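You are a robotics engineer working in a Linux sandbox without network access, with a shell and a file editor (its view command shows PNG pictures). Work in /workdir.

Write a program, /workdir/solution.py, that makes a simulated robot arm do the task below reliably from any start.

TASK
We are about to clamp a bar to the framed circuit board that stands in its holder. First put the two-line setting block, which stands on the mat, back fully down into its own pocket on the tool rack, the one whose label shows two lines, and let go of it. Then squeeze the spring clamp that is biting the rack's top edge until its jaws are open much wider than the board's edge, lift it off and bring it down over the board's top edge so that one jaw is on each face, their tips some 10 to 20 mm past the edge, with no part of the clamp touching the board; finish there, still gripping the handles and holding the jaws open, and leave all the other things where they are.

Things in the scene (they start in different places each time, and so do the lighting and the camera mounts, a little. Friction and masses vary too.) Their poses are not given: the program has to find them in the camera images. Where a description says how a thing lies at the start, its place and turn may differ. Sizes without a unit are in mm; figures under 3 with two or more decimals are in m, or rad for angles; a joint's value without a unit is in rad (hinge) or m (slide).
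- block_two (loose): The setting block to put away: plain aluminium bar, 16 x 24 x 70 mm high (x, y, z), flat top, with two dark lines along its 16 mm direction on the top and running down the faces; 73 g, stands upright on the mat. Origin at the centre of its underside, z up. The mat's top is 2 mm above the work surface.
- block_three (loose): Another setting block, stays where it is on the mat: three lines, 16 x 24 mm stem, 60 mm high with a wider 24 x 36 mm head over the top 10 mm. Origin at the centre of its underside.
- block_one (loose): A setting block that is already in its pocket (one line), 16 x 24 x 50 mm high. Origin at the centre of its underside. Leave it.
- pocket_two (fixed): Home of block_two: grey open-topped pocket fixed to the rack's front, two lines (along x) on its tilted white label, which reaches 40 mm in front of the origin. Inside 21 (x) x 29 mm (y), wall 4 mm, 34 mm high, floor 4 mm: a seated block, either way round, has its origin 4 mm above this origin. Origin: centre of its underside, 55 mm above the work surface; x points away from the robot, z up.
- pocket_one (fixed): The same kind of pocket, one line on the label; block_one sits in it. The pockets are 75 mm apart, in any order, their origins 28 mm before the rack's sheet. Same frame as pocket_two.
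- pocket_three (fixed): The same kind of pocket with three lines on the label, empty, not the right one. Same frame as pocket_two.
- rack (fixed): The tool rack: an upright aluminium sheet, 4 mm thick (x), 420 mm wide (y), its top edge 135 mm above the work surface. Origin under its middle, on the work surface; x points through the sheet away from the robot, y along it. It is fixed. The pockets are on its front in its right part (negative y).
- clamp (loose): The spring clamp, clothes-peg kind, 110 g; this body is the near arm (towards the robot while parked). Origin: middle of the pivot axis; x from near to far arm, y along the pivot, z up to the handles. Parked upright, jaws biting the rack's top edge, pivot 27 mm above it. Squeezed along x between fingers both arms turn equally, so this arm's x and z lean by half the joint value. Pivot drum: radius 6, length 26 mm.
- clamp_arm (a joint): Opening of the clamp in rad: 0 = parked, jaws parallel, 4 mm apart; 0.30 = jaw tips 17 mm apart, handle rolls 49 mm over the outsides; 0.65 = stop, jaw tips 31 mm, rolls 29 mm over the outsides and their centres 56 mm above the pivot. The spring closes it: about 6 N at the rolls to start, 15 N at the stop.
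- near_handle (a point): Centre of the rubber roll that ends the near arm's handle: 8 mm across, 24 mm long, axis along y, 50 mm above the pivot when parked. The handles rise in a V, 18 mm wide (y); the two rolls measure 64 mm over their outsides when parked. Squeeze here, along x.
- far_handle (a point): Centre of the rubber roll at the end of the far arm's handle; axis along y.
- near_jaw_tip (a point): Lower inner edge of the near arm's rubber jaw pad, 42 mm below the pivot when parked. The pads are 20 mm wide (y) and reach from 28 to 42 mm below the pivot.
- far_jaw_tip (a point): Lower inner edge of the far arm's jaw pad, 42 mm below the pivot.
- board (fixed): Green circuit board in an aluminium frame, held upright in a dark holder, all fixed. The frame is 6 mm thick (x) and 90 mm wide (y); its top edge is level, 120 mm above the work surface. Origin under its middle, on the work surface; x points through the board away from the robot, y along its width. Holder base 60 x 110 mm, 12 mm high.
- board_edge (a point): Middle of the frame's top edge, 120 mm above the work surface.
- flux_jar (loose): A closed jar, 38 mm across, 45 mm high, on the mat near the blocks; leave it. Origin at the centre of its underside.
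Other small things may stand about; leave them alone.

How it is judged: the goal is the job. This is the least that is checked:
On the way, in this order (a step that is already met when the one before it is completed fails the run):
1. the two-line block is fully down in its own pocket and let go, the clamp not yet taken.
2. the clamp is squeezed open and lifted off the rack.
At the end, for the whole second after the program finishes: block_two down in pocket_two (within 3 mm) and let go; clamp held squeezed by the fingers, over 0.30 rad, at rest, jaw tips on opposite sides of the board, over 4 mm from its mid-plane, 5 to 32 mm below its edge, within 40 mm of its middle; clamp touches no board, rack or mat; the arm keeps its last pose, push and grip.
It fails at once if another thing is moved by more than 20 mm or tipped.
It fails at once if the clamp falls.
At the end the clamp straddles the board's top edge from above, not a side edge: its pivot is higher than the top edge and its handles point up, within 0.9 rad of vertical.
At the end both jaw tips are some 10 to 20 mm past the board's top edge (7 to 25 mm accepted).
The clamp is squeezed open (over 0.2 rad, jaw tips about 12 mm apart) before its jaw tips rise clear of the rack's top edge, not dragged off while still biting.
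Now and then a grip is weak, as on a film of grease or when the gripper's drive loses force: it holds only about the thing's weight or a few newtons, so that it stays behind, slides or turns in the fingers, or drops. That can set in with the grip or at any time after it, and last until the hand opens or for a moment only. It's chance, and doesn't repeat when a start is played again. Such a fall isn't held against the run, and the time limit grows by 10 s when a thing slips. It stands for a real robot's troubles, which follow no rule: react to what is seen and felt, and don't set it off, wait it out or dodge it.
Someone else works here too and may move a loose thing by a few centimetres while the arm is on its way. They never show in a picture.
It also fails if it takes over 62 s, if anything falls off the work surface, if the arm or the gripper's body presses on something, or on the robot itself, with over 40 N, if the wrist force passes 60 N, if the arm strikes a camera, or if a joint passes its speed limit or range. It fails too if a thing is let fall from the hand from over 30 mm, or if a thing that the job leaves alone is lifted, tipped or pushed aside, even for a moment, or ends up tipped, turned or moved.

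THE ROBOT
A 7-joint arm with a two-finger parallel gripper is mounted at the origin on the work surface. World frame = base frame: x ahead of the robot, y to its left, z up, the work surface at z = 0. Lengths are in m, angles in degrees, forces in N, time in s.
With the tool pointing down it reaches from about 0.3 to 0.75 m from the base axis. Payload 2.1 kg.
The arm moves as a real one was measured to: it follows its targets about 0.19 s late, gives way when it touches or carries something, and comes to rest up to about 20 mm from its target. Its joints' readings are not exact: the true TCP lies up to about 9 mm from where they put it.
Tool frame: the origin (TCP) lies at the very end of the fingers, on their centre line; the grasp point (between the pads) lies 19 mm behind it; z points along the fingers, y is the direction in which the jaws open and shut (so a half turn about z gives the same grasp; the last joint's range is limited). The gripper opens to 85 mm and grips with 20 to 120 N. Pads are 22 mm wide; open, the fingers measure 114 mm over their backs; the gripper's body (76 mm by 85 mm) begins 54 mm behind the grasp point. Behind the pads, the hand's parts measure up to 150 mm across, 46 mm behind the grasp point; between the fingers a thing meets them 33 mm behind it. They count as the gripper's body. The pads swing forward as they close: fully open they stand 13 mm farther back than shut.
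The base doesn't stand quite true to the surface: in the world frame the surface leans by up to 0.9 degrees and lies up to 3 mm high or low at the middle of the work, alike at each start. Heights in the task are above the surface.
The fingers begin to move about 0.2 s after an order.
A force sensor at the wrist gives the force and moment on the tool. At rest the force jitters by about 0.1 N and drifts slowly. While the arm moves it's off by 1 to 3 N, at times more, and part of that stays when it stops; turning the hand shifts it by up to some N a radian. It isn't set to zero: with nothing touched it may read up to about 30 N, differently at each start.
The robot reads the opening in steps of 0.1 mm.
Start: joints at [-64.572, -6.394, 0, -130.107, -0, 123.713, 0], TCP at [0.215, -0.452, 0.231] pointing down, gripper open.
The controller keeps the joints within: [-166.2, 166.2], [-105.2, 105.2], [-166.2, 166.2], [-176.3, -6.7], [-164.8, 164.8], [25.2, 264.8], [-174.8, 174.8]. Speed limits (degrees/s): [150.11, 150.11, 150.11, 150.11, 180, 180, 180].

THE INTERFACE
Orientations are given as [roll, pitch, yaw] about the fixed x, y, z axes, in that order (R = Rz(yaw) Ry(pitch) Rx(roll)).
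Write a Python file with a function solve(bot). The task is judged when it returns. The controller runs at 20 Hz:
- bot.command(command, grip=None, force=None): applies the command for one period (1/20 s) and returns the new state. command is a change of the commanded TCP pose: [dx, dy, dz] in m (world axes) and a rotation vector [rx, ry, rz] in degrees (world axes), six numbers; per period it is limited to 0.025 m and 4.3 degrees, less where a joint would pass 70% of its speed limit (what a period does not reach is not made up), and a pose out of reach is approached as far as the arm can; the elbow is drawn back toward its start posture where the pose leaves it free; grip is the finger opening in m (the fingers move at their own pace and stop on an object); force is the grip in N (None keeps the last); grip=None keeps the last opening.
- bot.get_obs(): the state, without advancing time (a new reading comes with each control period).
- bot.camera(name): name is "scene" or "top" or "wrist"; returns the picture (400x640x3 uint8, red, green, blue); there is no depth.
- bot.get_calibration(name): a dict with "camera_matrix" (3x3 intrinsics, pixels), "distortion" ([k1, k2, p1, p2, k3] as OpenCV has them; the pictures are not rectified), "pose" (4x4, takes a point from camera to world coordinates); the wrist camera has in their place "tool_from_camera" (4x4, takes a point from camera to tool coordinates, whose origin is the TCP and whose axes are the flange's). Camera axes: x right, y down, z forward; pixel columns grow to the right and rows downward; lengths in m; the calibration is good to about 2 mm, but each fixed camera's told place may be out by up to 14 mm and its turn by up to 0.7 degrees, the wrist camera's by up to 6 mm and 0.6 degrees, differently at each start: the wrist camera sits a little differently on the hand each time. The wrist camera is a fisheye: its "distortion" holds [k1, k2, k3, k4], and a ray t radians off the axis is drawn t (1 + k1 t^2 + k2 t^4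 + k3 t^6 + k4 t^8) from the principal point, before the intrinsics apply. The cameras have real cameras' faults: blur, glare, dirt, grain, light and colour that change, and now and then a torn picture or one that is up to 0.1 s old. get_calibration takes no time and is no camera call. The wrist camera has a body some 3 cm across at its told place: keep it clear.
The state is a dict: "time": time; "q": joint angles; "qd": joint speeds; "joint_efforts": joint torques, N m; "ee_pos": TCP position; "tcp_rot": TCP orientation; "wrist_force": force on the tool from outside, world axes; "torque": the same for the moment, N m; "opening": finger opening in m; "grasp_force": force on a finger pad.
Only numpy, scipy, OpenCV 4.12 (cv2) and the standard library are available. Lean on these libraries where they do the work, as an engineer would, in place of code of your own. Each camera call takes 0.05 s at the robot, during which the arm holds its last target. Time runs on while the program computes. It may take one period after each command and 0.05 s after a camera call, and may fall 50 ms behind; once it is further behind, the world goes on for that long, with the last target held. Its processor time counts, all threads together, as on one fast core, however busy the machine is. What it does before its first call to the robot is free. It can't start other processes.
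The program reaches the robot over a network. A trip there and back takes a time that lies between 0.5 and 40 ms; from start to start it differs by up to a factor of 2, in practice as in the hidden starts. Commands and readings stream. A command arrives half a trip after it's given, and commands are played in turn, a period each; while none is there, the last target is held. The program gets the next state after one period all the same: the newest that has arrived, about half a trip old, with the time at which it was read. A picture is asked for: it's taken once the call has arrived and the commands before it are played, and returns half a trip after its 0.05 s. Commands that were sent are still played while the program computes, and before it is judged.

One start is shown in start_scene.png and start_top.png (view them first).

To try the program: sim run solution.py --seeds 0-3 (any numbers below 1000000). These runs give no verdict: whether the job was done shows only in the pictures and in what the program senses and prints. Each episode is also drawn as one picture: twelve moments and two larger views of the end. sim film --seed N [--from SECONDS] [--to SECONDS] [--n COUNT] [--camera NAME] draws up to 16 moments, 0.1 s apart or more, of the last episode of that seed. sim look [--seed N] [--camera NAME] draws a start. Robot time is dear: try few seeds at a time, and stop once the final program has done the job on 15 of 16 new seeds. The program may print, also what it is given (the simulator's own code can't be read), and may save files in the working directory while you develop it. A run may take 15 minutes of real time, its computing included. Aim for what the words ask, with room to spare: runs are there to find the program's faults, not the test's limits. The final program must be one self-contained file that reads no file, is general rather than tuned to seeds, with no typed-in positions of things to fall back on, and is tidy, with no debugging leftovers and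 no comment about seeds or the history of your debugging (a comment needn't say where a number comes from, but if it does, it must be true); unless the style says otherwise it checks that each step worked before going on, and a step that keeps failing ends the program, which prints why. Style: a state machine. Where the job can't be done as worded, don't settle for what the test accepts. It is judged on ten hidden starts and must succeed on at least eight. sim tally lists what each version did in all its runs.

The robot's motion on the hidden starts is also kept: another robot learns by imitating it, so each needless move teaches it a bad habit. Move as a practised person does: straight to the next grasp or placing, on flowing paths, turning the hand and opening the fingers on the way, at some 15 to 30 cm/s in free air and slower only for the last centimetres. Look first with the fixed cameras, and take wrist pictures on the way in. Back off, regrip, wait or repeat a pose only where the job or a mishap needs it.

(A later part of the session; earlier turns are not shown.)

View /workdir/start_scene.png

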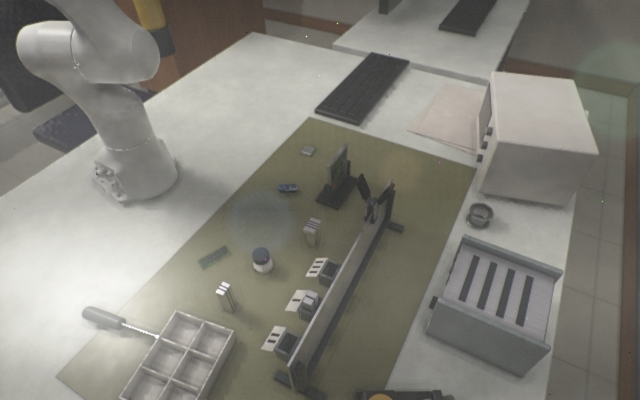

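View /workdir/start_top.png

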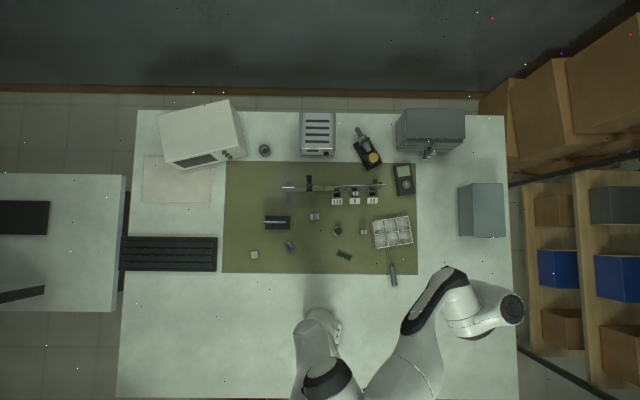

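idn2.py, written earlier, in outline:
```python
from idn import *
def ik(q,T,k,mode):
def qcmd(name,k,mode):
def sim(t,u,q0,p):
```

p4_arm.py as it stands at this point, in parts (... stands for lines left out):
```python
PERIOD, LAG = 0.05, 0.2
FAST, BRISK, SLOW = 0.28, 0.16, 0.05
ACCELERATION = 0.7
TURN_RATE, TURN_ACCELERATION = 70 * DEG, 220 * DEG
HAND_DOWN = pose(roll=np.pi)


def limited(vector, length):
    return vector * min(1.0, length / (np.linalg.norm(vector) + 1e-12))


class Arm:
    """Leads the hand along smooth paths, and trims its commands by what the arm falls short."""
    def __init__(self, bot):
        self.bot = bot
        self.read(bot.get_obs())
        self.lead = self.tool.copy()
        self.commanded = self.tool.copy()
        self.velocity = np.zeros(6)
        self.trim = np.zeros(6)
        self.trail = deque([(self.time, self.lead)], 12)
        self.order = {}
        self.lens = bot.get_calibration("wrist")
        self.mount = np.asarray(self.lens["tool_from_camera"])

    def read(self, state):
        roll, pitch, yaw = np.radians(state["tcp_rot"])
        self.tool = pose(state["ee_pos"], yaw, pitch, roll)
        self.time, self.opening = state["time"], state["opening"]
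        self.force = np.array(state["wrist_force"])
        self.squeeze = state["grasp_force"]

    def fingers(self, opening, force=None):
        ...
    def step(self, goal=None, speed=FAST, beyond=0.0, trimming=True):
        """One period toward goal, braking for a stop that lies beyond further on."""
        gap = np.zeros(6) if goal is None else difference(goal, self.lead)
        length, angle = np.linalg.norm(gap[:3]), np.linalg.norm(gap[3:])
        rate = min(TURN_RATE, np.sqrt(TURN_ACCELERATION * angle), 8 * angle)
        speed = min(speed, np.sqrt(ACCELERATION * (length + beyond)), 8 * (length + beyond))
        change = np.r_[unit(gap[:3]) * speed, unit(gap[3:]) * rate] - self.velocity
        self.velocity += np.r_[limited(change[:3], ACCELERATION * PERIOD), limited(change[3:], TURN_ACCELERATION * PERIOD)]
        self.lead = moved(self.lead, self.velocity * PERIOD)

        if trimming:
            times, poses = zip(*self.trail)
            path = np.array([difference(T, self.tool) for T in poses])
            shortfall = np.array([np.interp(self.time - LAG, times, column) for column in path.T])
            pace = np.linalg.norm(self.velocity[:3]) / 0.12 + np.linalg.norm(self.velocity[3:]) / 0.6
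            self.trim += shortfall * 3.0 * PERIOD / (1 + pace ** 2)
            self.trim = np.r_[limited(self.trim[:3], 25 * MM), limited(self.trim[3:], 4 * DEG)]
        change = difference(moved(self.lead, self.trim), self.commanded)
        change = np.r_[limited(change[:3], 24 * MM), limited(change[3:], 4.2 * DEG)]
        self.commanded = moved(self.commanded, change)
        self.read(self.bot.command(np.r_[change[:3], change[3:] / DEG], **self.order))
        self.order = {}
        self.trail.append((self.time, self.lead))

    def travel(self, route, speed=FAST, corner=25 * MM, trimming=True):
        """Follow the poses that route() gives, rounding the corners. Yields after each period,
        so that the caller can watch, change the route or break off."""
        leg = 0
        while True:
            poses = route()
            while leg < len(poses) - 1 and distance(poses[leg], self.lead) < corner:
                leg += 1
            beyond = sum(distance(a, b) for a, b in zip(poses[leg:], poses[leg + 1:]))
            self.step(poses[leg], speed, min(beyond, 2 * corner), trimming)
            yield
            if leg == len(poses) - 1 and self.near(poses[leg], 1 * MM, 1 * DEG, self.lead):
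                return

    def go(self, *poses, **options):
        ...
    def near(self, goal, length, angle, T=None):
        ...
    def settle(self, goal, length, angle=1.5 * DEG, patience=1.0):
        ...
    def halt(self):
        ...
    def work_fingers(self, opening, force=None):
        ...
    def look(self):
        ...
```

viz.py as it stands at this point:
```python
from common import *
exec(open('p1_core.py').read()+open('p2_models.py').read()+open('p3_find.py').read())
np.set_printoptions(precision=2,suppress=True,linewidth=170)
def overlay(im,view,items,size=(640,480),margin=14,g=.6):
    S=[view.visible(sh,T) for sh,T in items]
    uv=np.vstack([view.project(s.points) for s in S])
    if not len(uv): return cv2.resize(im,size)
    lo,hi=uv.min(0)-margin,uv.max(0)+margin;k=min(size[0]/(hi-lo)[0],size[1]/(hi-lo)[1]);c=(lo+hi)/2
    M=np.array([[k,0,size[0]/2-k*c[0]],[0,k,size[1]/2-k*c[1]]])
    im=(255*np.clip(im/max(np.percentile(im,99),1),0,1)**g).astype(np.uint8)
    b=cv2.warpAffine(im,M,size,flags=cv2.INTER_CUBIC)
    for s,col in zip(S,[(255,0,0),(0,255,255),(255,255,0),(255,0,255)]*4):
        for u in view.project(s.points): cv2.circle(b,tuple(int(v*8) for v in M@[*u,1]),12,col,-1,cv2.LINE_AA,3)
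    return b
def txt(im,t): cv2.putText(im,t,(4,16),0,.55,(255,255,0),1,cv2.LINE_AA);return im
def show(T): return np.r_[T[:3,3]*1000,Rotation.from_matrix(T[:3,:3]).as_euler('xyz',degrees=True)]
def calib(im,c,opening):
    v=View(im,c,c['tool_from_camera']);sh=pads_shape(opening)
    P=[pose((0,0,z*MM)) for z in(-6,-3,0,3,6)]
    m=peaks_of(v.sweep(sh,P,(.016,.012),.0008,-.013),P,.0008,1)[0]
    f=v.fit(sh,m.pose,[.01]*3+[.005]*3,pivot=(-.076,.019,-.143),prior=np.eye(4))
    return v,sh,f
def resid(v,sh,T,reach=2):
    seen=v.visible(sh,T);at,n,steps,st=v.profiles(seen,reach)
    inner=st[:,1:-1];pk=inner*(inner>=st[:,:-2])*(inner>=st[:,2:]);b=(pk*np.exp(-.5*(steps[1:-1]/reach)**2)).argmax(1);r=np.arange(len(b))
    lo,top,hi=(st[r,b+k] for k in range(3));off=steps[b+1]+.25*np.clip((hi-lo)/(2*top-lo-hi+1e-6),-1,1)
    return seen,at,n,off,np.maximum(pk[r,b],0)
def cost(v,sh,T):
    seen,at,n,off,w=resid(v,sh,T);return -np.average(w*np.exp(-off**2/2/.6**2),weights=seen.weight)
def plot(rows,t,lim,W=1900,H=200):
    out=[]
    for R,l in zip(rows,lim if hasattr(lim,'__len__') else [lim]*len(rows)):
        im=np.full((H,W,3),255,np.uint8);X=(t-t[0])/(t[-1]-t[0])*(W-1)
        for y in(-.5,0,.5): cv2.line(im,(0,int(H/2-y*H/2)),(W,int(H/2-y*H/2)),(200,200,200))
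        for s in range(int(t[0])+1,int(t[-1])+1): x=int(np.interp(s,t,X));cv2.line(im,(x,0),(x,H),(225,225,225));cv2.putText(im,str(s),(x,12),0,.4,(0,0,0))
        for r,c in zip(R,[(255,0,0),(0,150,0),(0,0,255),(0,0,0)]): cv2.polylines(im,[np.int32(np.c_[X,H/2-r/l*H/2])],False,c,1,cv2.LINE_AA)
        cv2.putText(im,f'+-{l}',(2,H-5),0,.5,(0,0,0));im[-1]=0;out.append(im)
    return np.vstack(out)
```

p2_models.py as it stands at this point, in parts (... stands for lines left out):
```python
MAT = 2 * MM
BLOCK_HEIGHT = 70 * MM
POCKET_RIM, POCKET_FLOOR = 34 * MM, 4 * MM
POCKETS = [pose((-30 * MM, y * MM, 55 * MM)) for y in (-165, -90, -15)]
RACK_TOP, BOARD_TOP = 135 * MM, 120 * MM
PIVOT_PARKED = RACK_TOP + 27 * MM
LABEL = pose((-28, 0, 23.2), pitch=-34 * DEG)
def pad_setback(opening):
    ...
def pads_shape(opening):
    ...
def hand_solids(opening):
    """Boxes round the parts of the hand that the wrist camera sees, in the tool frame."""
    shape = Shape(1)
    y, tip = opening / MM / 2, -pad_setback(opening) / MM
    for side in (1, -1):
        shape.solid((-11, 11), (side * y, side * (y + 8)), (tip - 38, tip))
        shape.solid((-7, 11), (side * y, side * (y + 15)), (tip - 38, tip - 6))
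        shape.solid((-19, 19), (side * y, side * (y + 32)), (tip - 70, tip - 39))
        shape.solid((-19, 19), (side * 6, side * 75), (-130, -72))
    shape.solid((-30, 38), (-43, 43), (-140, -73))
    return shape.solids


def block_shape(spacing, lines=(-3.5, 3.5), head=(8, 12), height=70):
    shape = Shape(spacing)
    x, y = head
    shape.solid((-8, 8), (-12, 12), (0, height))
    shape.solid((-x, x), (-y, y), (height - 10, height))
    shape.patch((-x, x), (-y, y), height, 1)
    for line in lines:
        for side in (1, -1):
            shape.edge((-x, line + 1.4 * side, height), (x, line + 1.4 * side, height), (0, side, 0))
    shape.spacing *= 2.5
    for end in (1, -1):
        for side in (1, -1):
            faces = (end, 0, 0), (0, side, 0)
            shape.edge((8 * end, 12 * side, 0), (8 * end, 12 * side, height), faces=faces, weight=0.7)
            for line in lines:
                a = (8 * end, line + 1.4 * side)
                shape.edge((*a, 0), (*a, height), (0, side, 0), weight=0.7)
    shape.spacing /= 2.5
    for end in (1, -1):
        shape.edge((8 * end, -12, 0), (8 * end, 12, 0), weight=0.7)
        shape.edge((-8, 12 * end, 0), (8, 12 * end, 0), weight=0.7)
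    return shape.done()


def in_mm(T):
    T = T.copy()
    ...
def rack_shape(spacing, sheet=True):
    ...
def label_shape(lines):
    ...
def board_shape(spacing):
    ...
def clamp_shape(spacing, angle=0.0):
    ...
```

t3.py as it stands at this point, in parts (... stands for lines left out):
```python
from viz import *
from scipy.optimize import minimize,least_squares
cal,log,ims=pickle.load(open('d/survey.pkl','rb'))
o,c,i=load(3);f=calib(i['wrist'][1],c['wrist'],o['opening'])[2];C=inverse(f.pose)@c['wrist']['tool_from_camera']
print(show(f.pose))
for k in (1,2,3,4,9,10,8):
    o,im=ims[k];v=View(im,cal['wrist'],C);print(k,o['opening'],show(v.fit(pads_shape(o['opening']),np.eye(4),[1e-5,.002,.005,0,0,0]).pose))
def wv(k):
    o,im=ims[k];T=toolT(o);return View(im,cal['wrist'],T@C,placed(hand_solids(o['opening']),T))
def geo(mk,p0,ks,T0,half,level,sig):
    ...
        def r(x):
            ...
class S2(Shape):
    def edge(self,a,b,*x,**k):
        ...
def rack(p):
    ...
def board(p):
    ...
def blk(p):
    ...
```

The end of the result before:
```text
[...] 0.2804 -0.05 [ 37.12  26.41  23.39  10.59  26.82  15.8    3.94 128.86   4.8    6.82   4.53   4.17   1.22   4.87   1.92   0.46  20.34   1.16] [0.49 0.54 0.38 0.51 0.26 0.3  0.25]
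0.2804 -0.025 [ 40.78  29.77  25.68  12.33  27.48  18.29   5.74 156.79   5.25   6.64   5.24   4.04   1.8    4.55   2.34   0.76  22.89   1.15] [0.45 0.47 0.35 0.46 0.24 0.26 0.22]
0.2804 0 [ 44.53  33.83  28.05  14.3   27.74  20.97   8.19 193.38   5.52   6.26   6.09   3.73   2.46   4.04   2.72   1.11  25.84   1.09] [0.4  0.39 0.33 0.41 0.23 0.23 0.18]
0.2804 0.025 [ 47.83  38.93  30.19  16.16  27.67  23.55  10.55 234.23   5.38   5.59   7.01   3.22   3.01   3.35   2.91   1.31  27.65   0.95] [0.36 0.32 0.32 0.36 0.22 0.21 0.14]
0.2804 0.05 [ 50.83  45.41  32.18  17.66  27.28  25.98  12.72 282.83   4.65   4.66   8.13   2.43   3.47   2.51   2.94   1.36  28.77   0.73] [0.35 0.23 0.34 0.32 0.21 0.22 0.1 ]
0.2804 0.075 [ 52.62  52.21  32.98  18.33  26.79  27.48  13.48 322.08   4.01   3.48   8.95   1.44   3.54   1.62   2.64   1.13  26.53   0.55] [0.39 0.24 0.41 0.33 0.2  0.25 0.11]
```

```bash
cd /workdir; cat > idn5.py <<'E'
from idn2 import *
from scipy.signal import savgol_filter
import sys
KQ=np.diag([40,30,50,25,35,25,10.]);KX=np.diag([400.]*3+[15]*3);DQ=np.diag([4,6,5,5,3,2,1.]);DX=np.diag([37.]*3+[2]*3)
LM=[(1,(0,-.07,0),3),(2,(.03,.03,-.07),2.3),(3,(-.05,.1,0),2.7),(4,(0,.04,-.11),3),(5,(.06,0,0),1.2),(6,(0,0,.14),2.2)]
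def mass(q):
    F=frames(q);z=F[:,:3,2];M=np.diag([.1,.1,.1,.1,.08,.08,.06])
    for i,c,m in LM:
        J=(np.cross(z,apply(F[i],c)-F[:,:3,3])*(np.arange(7)<=i)[:,None]).T;M=M+m*J.T@J
    return M
def KD(q):
    J=jac(q,(frames(q)[-1]@pose((0,0,.107)))[:3,3]);return KQ+J.T@KX@J,DQ+J.T@DX@J
if __name__=='__main__':
  R=[];V=[];I=[];Q=[];
  for n in sys.argv[1:]:
    t,u,q=qcmd(n,.037,np.eye(7)[2]);O=data(n)[4];v=np.radians([o['qd'] for o in O]);a=np.gradient(v,t,axis=0)
    ud=np.stack([np.interp(t-.06,t,u[:,j]) for j in range(7)],1);r=[]
    for k in range(len(t)):
        K,D=KD(q[k]);r.append(K@(ud[k]-q[k])-D@v[k]);I.append(mass(q[k])@a[k])
    R+=r;V+=list(v);Q+=list(q);r=np.array(r)
  R,V,I,Q=map(np.array,(R,V,I,Q))
  for j in range(7):
    m=np.abs(V[:,j])>.6*DEG;A=np.c_[np.sign(V[m,j]),V[m,j],I[m,j],np.ones(m.sum())];x=np.linalg.lstsq(A,R[m,j])[0];print(j,x,(A@x-R[m,j]).std().round(2))
  save('a.png',plot([[r[:,j]-I[-len(t):,j],np.clip(v[:,j]/DEG/5,-1,1)] for j in range(7)],t,2.5))
E
python3 idn5.py s; python3 idn5.py 3
```

View /workdir/a.png

```text
0 [ 0.81  0.51  1.07 -0.24] 0.29
1 [ 1.07  1.16  1.19 -1.84] 0.22
2 [0.52 1.9  0.96 0.21] 0.33
3 [1.   0.04 1.07 0.81] 0.11
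4 [ 0.64  0.83 -0.34  0.17] 0.04
5 [0.77 0.06 1.06 0.04] 0.05
6 [ 0.44 -0.01  0.9   0.05] 0.02
0 [ 0.72  1.1   1.03 -0.01] 0.26
1 [ 1.08  1.41  1.2  -2.13] 0.57
2 [0.47 1.72 0.88 0.54] 0.3
3 [0.83 1.02 1.05 0.94] 0.34
4 [ 0.73  0.23 -0.08 -0.06] 0.25
5 [0.76 0.19 1.26 0.07] 0.23
6 [0.43 0.03 0.74 0.11] 0.06
```

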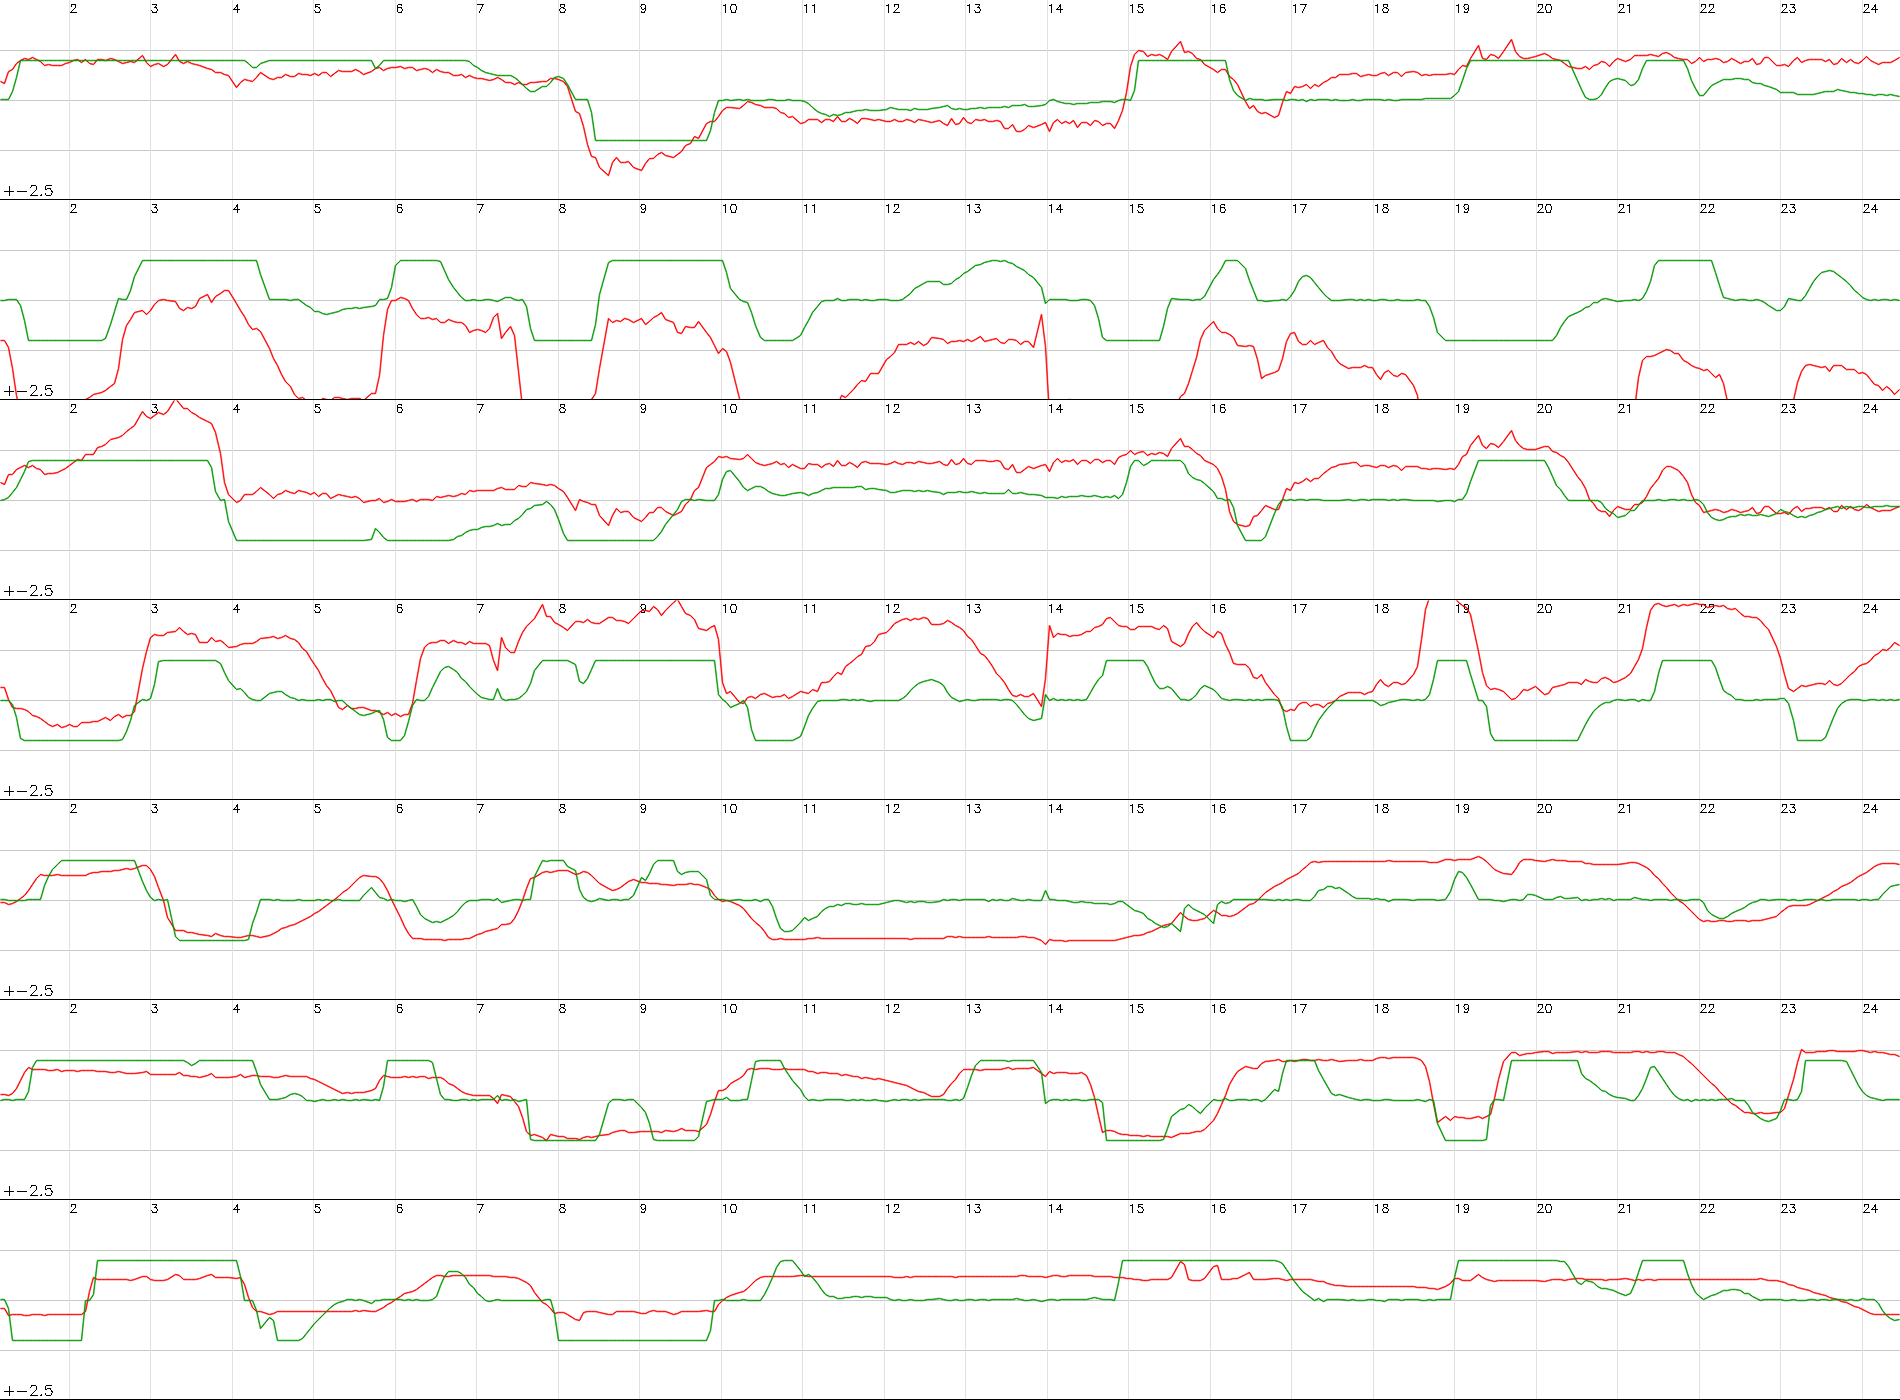

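```bash
cd /workdir; python3 - <<'E'
s=open('p4_arm.py').read()
s=s.replace('''def limited(''','''# The arm's links (a, d, alpha), and the stiffness and friction that were fitted to its recorded motion.
LINKS = [pose((a, 0, 0), roll=alpha * DEG) @ pose((0, 0, d)) for a, d, alpha in (
    (0, 0.333, 0), (0, 0, -90), (0, 0.316, 90), (0.0825, 0, 90), (-0.0825, 0.384, -90), (0, 0, 90), (0.088, 0.107, 90))]
JOINT_STIFFNESS = np.diag([40.0, 30, 50, 25, 35, 25, 10])
FLANGE_STIFFNESS = np.diag([400.0, 400, 400, 15, 15, 15])
JOINT_FRICTION = np.array([0.8, 1.1, 0.55, 0.95, 0.68, 0.76, 0.44])
ELBOW_RETURN = 0.74
UNBALANCED_WEIGHT = 3.5
AL,EPS,KI,KP,TV,SM=.85,.15,1.5,.3,.2,.6


def jacobians(joints, tcp):
    """How the flange and the TCP move with the joints."""
    T, frames = np.eye(4), []
    for link, angle in zip(LINKS, joints):
        T = moved(T @ link, np.r_[0, 0, 0, (T @ link)[:3, 2] * angle])
        frames.append(T)
    axes, origins = np.array(frames)[:, :3, 2], np.array(frames)[:, :3, 3]
    return [np.vstack([np.cross(axes, point - origins).T, axes.T]) for point in (origins[-1], tcp)]


def limited(''')
a=s.index('        if trimming:\n            times');b=s.index('        change = difference(moved')
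s=s[:a]+'''        if trimming:
            self.update_trim()
'''+s[b:]
s=s.replace('''    def travel(''','''    def update_trim(self):
        """Lean on each joint with most of its friction, the way it ought to turn; learn the rest."""
        times, poses = zip(*self.trail)
        path = np.array([difference(T, self.tool) for T in poses])
        shortfall = np.array([np.interp(self.time - LAG, times, column) for column in path.T])
        flange, tcp = jacobians(self.joints, self.tool[:3, 3])
        solver = np.linalg.pinv(tcp)
        elbow = -ELBOW_RETURN * self.joints[2] * (np.eye(7) - solver @ tcp)[2]
        wanted = solver @ (shortfall + TV * self.velocity) + TV * elbow
        self.lean += SM * (np.tanh(wanted / (EPS * DEG)) - self.lean)
        torque = AL * JOINT_FRICTION * self.lean + UNBALANCED_WEIGHT * flange[2]
        give = tcp @ np.linalg.solve(JOINT_STIFFNESS + flange.T @ FLANGE_STIFFNESS @ flange, torque)
        pace = np.linalg.norm(self.velocity[:3]) / 0.1 + np.linalg.norm(self.velocity[3:]) / 0.5
        shortfall /= 1 + pace ** 2
        learnt = self.learnt + KI * PERIOD * shortfall
        self.learnt = np.r_[limited(learnt[:3], 15 * MM), limited(learnt[3:], 3 * DEG)]
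        self.trim = give + self.learnt + KP * shortfall

    def travel(''')
s=s.replace("        self.trim = np.zeros(6)\n","        self.trim, self.learnt, self.lean = np.zeros(6), np.zeros(6), np.zeros(7)\n")
s=s.replace('''        self.force = np''','''        self.joints = np.radians(state["q"])
        self.force = np''')
s=s.replace("self.commanded = self.tool.copy()","self.commanded = self.tool.copy()")
open('p4_arm.py','w').write(s)
E
cat > plant.py <<'E'
from idn5 import *
from multiprocessing import Pool
G={};exec(open('p1_core.py').read()+open('p2_models.py').read()+open('p4_arm.py').read(),G)
class Bot:
    def __init__(s,seed):
        r=np.random.default_rng(seed);s.f=np.array([.8,1.1,.55,.95,.68,.76,.44])*r.uniform(.85,1.15,7);s.w=r.uniform(3,4.5);s.b=r.normal(0,.1,7)
        s.q=Q0.copy();s.v=np.zeros(7);s.u=Q0.copy();s.C=frames(Q0)[-1]@TCP;s.t=0;s.U=[Q0]*8;s.d=r.integers(3,7);s.log=[]
    def get_calibration(s,n): return dict(tool_from_camera=np.eye(4))
    def get_obs(s):
        T=frames(s.q)[-1]@TCP
        return dict(time=s.t,q=s.q/DEG,ee_pos=T[:3,3],tcp_rot=show(T)[3:],opening=0,wrist_force=np.zeros(3),grasp_force=0)
    def command(s,c,**k):
        c=np.array(c,float);c[3:]*=DEG;s.C=moved(s.C,c);s.u=ik(s.u,s.C,.037,np.eye(7)[2])
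        K,D=KD(s.q);M=mass(s.q);g=s.w*jac(s.q,frames(s.q)[-1][:3,3])[2]+s.b;dt=.01;A=M+dt*(D+np.eye(7)*.5)
        for i in range(5):
            s.U.append(s.u);b=M@s.v+dt*(K@(s.U[-1-s.d]-s.q)-g);v=s.v.copy()
            for it in range(8):
                for j in range(7):
                    x=b[j]-A[j]@v+A[j,j]*v[j];v[j]=np.sign(x)*max(abs(x)-dt*s.f[j],0)/A[j,j]
            s.v=v;s.q=s.q+dt*v
        s.t+=.05;s.log.append((s.t,frames(s.q)[-1]@TCP,s.arm.lead,s.C));return s.get_obs()
def trial(a):
    seed,par=a;G.update(zip('AL EPS KI KP TV SM'.split(),par));b=Bot(seed);arm=b.arm=G['Arm'](b);r=np.random.default_rng(seed+9)
    P=lambda x,y,z,w:pose((x,y,z),w*DEG,roll=np.pi);E=[]
    y=r.uniform(-.2,.1);w=r.uniform(-40,40);yp=r.uniform(-.25,0);xr=r.uniform(.52,.62)
    for pre,h,dz,sp in (([P(.45,y,.13,w)],P(.45,y,.085,w),.04,.08),([P(.45,y,.14,w),P(xr-.05,yp+.03,.17,0),P(xr,yp,.17,0)],P(xr,yp,.143,0),.04,.05),([P(xr,yp,.18,0),P(xr+.03,.05,.245,-90)],P(xr+.03,.05,.215,-90),.025,.08),([P(xr+.03,.05,.25,-90),P(.47,.25,.225,-90)],P(.47,.25,.205,-90),.03,.06)):
        arm.go(*pre,h);t=b.t;arm.settle(h,.001,patience=1.5);ts=b.t-t
        h=shifted(h,np.r_[r.normal(0,.001,2),-dz]);n=len(b.log);arm.go(h,speed=sp)
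        for k in range(12): arm.step(h)
        e=np.array([difference(l[1],h) for l in b.log[n:]]);c=np.array([l[3][:3,3] for l in b.log[-6:]])
        E.append([ts,np.linalg.norm(e[5:,:2],axis=1).max()*1e3,np.linalg.norm(e[-1,:3])*1e3,np.linalg.norm(e[-1,3:])/DEG,np.linalg.norm(np.diff(c,axis=0),axis=1).mean()*1e3])
    return np.array(E),b.log
if __name__=='__main__':
  with Pool(4) as p:
    for par in eval(sys.argv[1]):
        R=p.map(trial,[(s,par) for s in range(8)]);E=np.vstack([r[0] for r in R]);print(par,'settle,lat,final,rot,jit',E.mean(0),E.max(0))
  L=R[0][1];t=np.array([l[0] for l in L]);e=np.array([difference(L[k][1],L[max(k-4,0)][2]) for k in range(len(L))]);c=np.array([difference(l[3],l[2]) for l in L])
  save('a.png',plot([[e[:,j]*1e3,c[:,j]*1e3] for j in range(3)],t,12))
E
time python3 plant.py "[(0,.15,3,0,.2,.6),(.85,.15,1.5,.3,.2,.6),(.85,.3,1.5,.3,.2,.6),(.7,.15,1.5,.3,.2,.6),(.85,.15,1.5,.8,.2,.6),(.85,.15,.7,.3,.2,.6),(.85,.15,3,.3,.2,.6),(.85,.15,1.5,.3,.1,.6),(.85,.15,1.5,.3,.4,.6),(.85,.15,1.5,.3,.2,1),(1,.15,1.5,.3,.2,.6),(.85,.07,1.5,.3,.2,.6)]"
```

```text
(0, 0.15, 3, 0, 0.2, 0.6) settle,lat,final,rot,jit [1.19 4.54 1.97 0.21 0.35] [1.55 9.42 3.62 0.42 0.6 ]
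(0.85, 0.15, 1.5, 0.3, 0.2, 0.6) settle,lat,final,rot,jit [0.7  1.72 0.96 0.11 0.22] [1.5  2.97 1.73 0.24 0.51]
(0.85, 0.3, 1.5, 0.3, 0.2, 0.6) settle,lat,final,rot,jit [0.94 2.04 1.31 0.14 0.22] [1.55 3.37 2.07 0.27 0.34]
(0.7, 0.15, 1.5, 0.3, 0.2, 0.6) settle,lat,final,rot,jit [0.77 1.79 1.08 0.12 0.2 ] [1.55 3.11 1.82 0.28 0.37]
(0.85, 0.15, 1.5, 0.8, 0.2, 0.6) settle,lat,final,rot,jit [0.46 1.62 0.9  0.1  0.31] [1.5  3.16 1.48 0.25 0.6 ]
(0.85, 0.15, 0.7, 0.3, 0.2, 0.6) settle,lat,final,rot,jit [0.67 1.7  1.07 0.13 0.21] [1.55 3.02 1.79 0.33 0.59]
(0.85, 0.15, 3, 0.3, 0.2, 0.6) settle,lat,final,rot,jit [0.57 1.75 0.81 0.09 0.3 ] [1.45 3.07 1.58 0.15 0.64]
(0.85, 0.15, 1.5, 0.3, 0.1, 0.6) settle,lat,final,rot,jit [0.57 2.09 0.84 0.12 0.34] [1.5  3.86 1.48 0.27 1.01]
(0.85, 0.15, 1.5, 0.3, 0.4, 0.6) settle,lat,final,rot,jit [0.76 1.55 1.   0.12 0.17] [1.5  2.64 1.96 0.27 0.23]
(0.85, 0.15, 1.5, 0.3, 0.2, 1) settle,lat,final,rot,jit [0.66 1.59 1.05 0.12 0.19] [1.5  3.06 1.68 0.24 0.42]
(1, 0.15, 1.5, 0.3, 0.2, 0.6) settle,lat,final,rot,jit [0.65 1.75 0.95 0.11 0.32] [1.5  2.85 1.48 0.26 0.52]
(0.85, 0.07, 1.5, 0.3, 0.2, 0.6) settle,lat,final,rot,jit [0.61 1.56 0.82 0.08 0.3 ] [1.5  3.02 1.59 0.21 0.97]

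real	0m37.939s
user	2m21.860s
sys	0m0.242s
```

```bash
cd /workdir; python3 plant.py "[(.85,.1,2.5,.8,.3,.8),(.85,.1,2.5,1.3,.3,.8),(.8,.1,2,1,.35,1),(.75,.07,2,1,.4,1)]"; cat > t5.py <<'E'
from viz import *
L=pickle.load(open('d/run_3.pkl','rb'));W=[(o,im) for n,o,im in L['ims'] if n=='wrist']
def at(t): return min(W,key=lambda w:abs(w[0]['time']-t))
I=[]
for t in (11.97,17.64,19.64,24.5):
    o,im=at(t);v=View(im,L['cal']['wrist'],L['mount']);im=(255*(im/255.)**.45).astype(np.uint8);k=6;x0,y0=265,185
    b=cv2.resize(im[y0:y0+140,x0:x0+160],None,fx=k,fy=k,interpolation=cv2.INTER_CUBIC)
    for T,h in hand_solids(o['opening']):
        c=np.array(list(np.ndindex(2,2,2)))*2-1
        for i in range(8):
            for j in range(i):
                if np.abs(c[i]-c[j]).sum()==2 and t<18: cv2.polylines(b,[np.int32((v.project(apply(T,np.linspace(c[i],c[j],8)*h))-[x0,y0]+.5)*k)],False,(0,255,255),1)
    I.append(b)
save('a.png',tile(I,2))
E
python3 t5.py
```

View /workdir/a.png

```text
(0.85, 0.1, 2.5, 0.8, 0.3, 0.8) settle,lat,final,rot,jit [0.45 1.62 0.7  0.08 0.29] [0.9  3.84 1.32 0.18 0.77]
(0.85, 0.1, 2.5, 1.3, 0.3, 0.8) settle,lat,final,rot,jit [0.61 1.74 1.03 0.13 0.72] [1.4  3.04 1.85 0.25 1.64]
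(0.8, 0.1, 2, 1, 0.35, 1) settle,lat,final,rot,jit [0.47 1.81 0.64 0.1  0.29] [1.1  3.79 1.44 0.19 0.78]
(0.75, 0.07, 2, 1, 0.4, 1) settle,lat,final,rot,jit [0.46 1.79 0.61 0.09 0.31] [1.2  3.72 1.31 0.18 1.  ]
```

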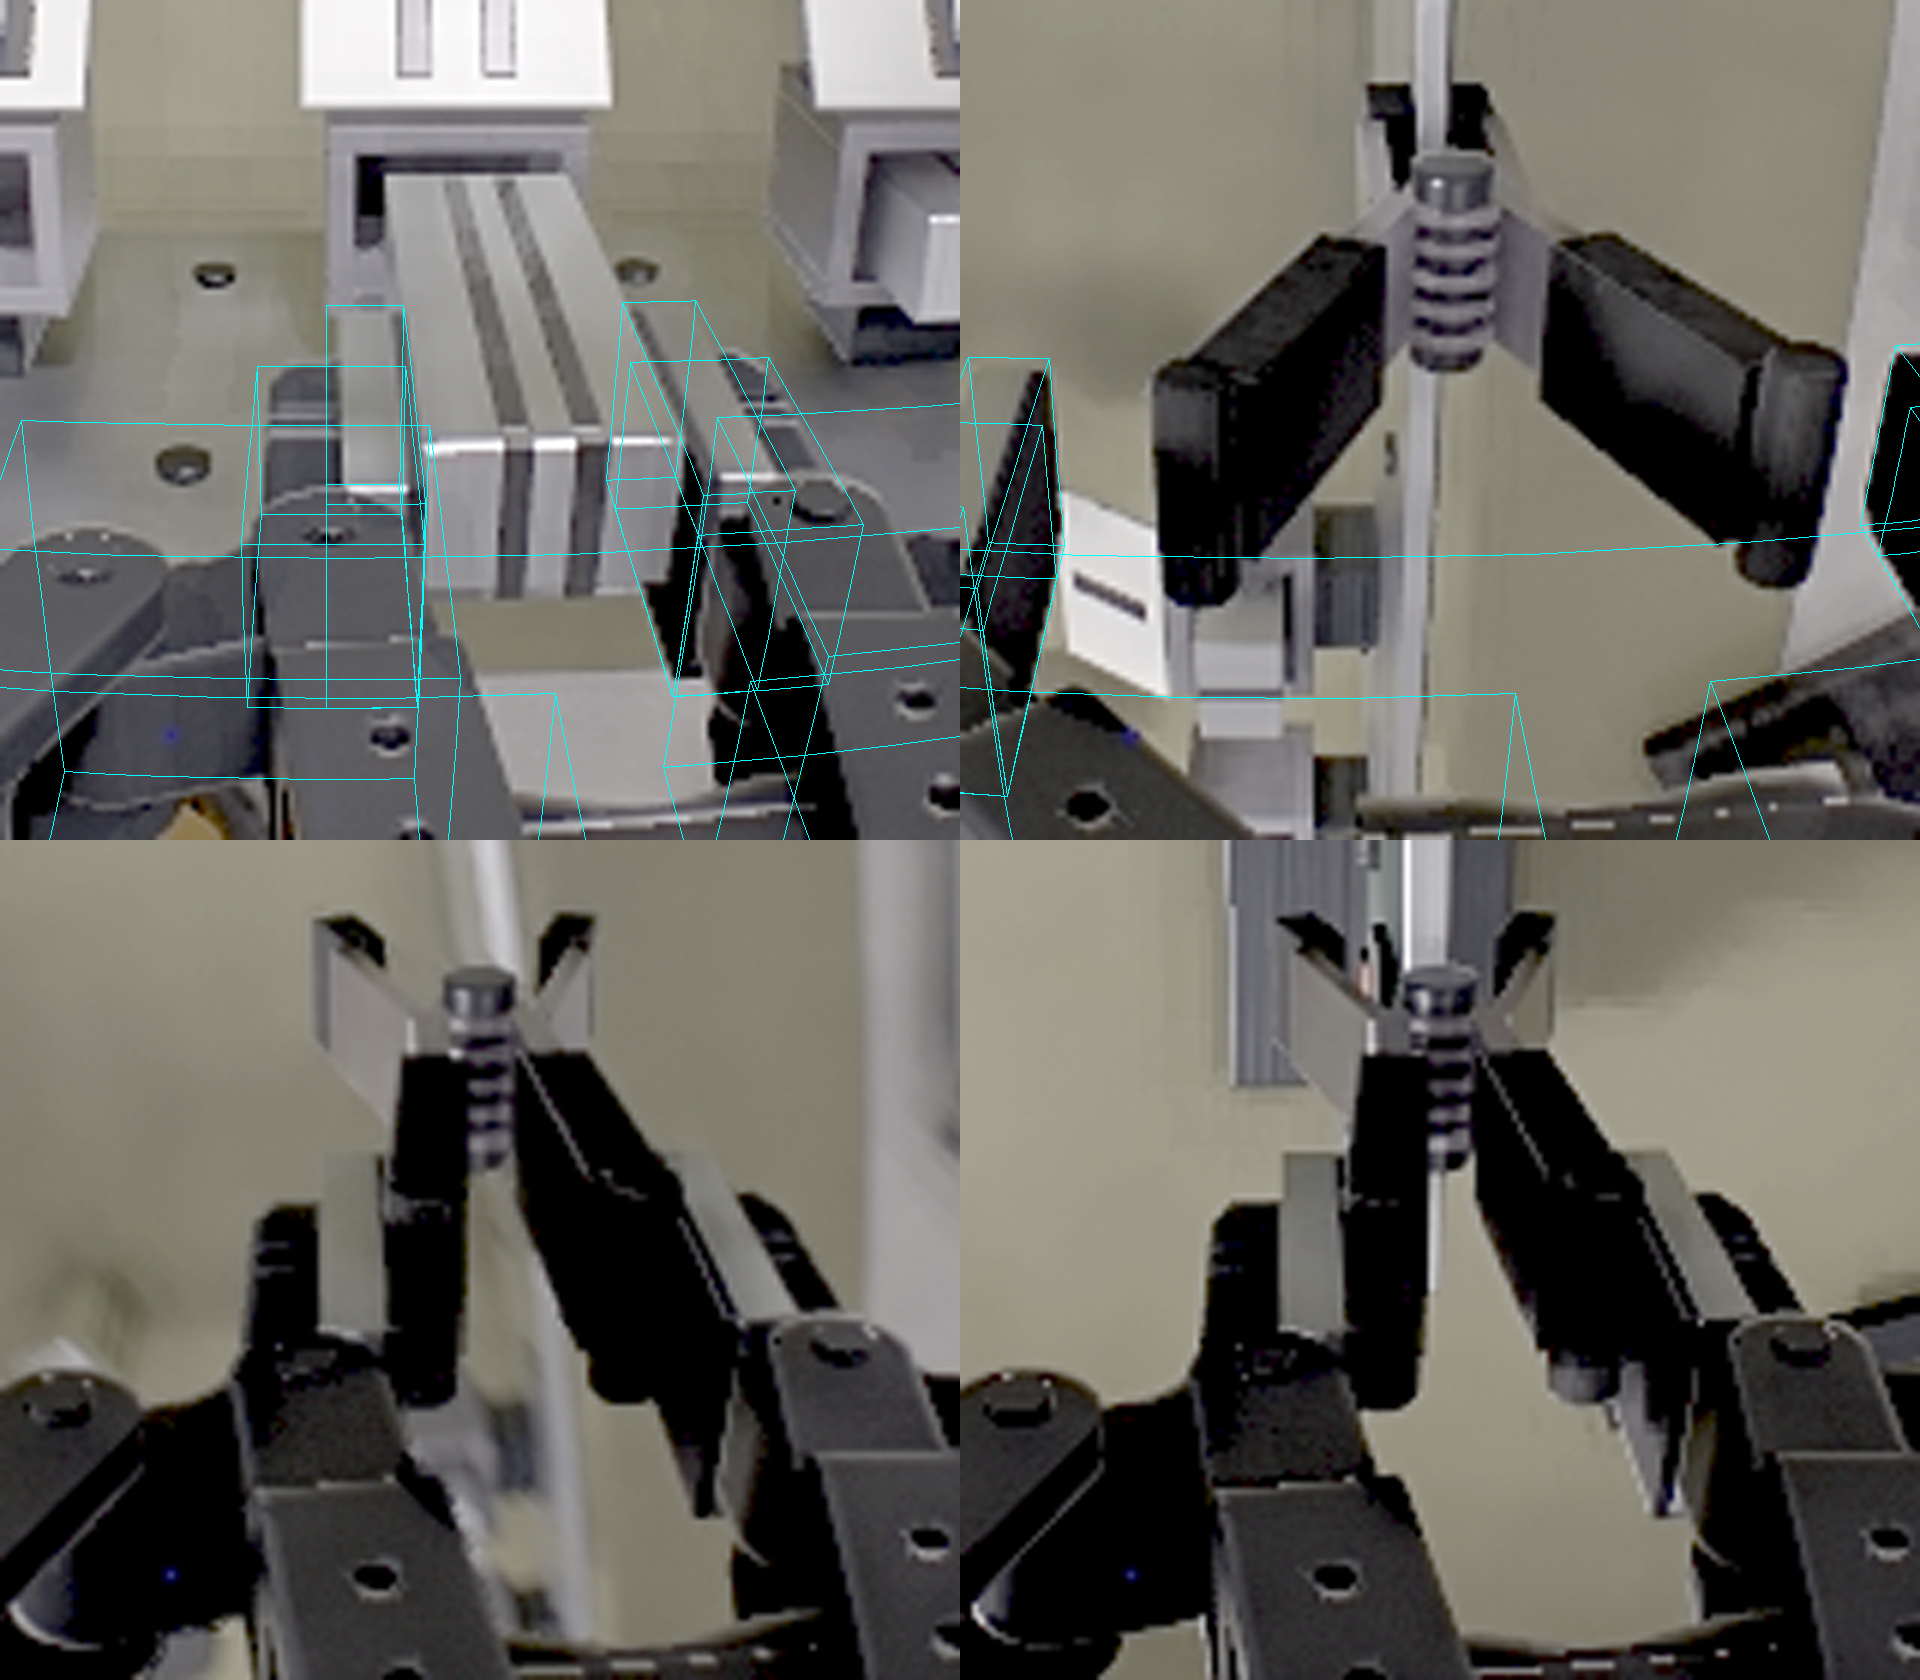

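```bash
cd /workdir; python3 - <<'E'
s=open('p2_models.py').read()
s=s.replace('''(side * y, side * (y + 32)), (tip - 70, tip - 39))''','''(side * (y + 1), side * (y + 32)), (tip - 70, tip - 45))''')
s=s.replace('''shape.solid((-19, 19), (side * 6, side * 75), (-130, -72))''','''shape.solid((-19, 19), (side * (y / 2 + 3), side * 70), (-130, -72))''')
s=s.replace("shape.solid((-30, 38), (-43, 43), (-140, -73))","shape.solid((-12, 38), (-43, 43), (-140, -73))")
s=s.replace("shape.solid((-11, 11), (side * y, side * (y + 8))","shape.solid((-10, 10), (side * (y + 1), side * (y + 8))").replace("shape.solid((-7, 11), (side * y, side * (y + 15))","shape.solid((-7, 10), (side * (y + 1), side * (y + 15))")
s=s.replace('''                shape.edge((*a, 0), (*a, height), (0, side, 0), weight=0.7)
''','''                shape.edge((*a, 0), (*a, height), (0, side, 0), weight=0.7)
''')
open('p2_models.py','w').write(s)
E
cat > t6.py <<'E'
from viz import *
from scipy.optimize import least_squares
src=open('t3.py').read();exec(src[src.index('class S2'):src.index('def rack')])
cal,log,ims=pickle.load(open('d/survey.pkl','rb'));L=pickle.load(open('d/run_3.pkl','rb'));C=L['mount']
W=[(o,im) for n,o,im in L['ims'] if n=='wrist']
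def at(t): return min(W,key=lambda w:abs(w[0]['time']-t))
S=[ims[k] for k in (4,5,6,7,8,12)]+[at(t) for t in (17.64,19.64,21.05,24.5)]
V=[View(im,cal['wrist'],toolT(o)@C,placed(hand_solids(o['opening']),toolT(o))) for o,im in S];op=[0]*7+[1]*3
def mk(p,o):
    ang,off,z0,th,hw,pt,A,dr,dl=p;s=S2(1);s.n=5
    for side in(1,-1):
        arm=pose(pitch=-side*A*.01*o/2);s.frame=arm
        for r in(4,-4): s.edge((side*28,-11,50),(side*28,11,50),radius=r)
        s.solid((side*25,side*31),(-12,12),(47,53))
        s.box((side*2,side*pt),(-10,10),(-42,-28),-1,shortest=0);s.solid((side*pt,side*(pt+2)),(-9,9),(-42,0))
        s.frame=arm@pose((side*28,0,50),pitch=side*ang*DEG)
        s.box((side*off-th,side*off+th),(-hw,hw),(z0,-4),-1,shortest=0)
    s.frame=np.eye(4);s.solid((-4.5,4.5),(-13,13),(-4.5,4.5))
    return s.done()
p0=np.array([27,0,-38,3,10,7,67,6,13.]);p=p0.copy();T=[]
for v,o,(ob,_) in zip(V,op,S):
    T0=toolT(ob)@pose((-.005,0,.037),-np.pi/2,0,np.pi) if o else pose((.594,.014,.162),.017);sh=mk(p,o)
    T.append(v.fit(sh,peaks_of(v.sweep(sh,[T0],(.012,.012),.001,.19),[T0],.001,1)[0].pose,[.004]*3+[.01]*3).pose)
sc=[MM]*3+[.01]*3
for it in range(10):
    obs=[]
    for v,t,o in zip(V,T,op):
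        sh=mk(p,o);seen,a,n,off,w=resid(v,sh,t,2.5 if it<4 else 1.5)
        loc=apply(inverse(t),seen.points);idx=(np.abs(np.linalg.norm(loc[:,None]-sh.points,axis=2)-np.abs(sh.radius))+.01*(1-np.abs((seen.tangents@t[:3,:3])@sh.tangents.T))).argmin(1)
        obs.append((idx,loc-sh.points[idx],a+n*off[:,None],n,w*np.sqrt(seen.weight)))
    def r(x):
        P=[mk(x[:9],o).points for o in(0,1)]
        return np.concatenate([dot(v.project(apply(t@moved(np.eye(4),d*sc),P[o][i]+e))-u,n)*w for v,t,o,d,(i,e,u,n,w) in zip(V,T,op,x[9:].reshape(-1,6),obs)]+[(x[:9]-p0)*.1,x[9:]*.2])
    x=least_squares(r,np.r_[p,np.zeros(6*len(V))],loss='cauchy',f_scale=.5,max_nfev=5).x
    T=[t@moved(np.eye(4),d*sc) for t,d in zip(T,x[9:].reshape(-1,6))];p=x[:9]
print(p)
for t,o,(ob,_) in zip(T,op,S): print(show(inverse(toolT(ob))@t if o else t))
save('a.png',tile([overlay(s[1],v,[(mk(p,o),t)],(480,440),6,.45) for s,v,t,o in zip(S,V,T,op)],4))
E
python3 t6.py
```

View /workdir/a.png

```text
[ 23.93  -0.13 -37.6    4.01   9.9    8.72  66.16   6.    13.  ]
[591.4   14.71 159.1   -1.21  -0.88   0.27]
[591.15  15.93 159.09  -1.18  -0.84   0.81]
[591.34  12.07 158.72  -1.13  -0.34   1.38]
[593.93  12.04 162.11  -1.38  -0.16   0.84]
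[594.73  12.99 163.09  -1.21  -0.31   1.02]
[595.63  12.34 163.07  -0.78  -0.95   1.03]
[595.14  15.08 163.96  -1.17  -0.55   0.97]
[ -3.27  -0.2   39.33 179.95   0.14 -91.  ]
[ -3.49  -0.1   38.99 179.79   0.05 -90.8 ]
[ -3.6   -0.09  38.83 179.86   0.09 -90.71]
```

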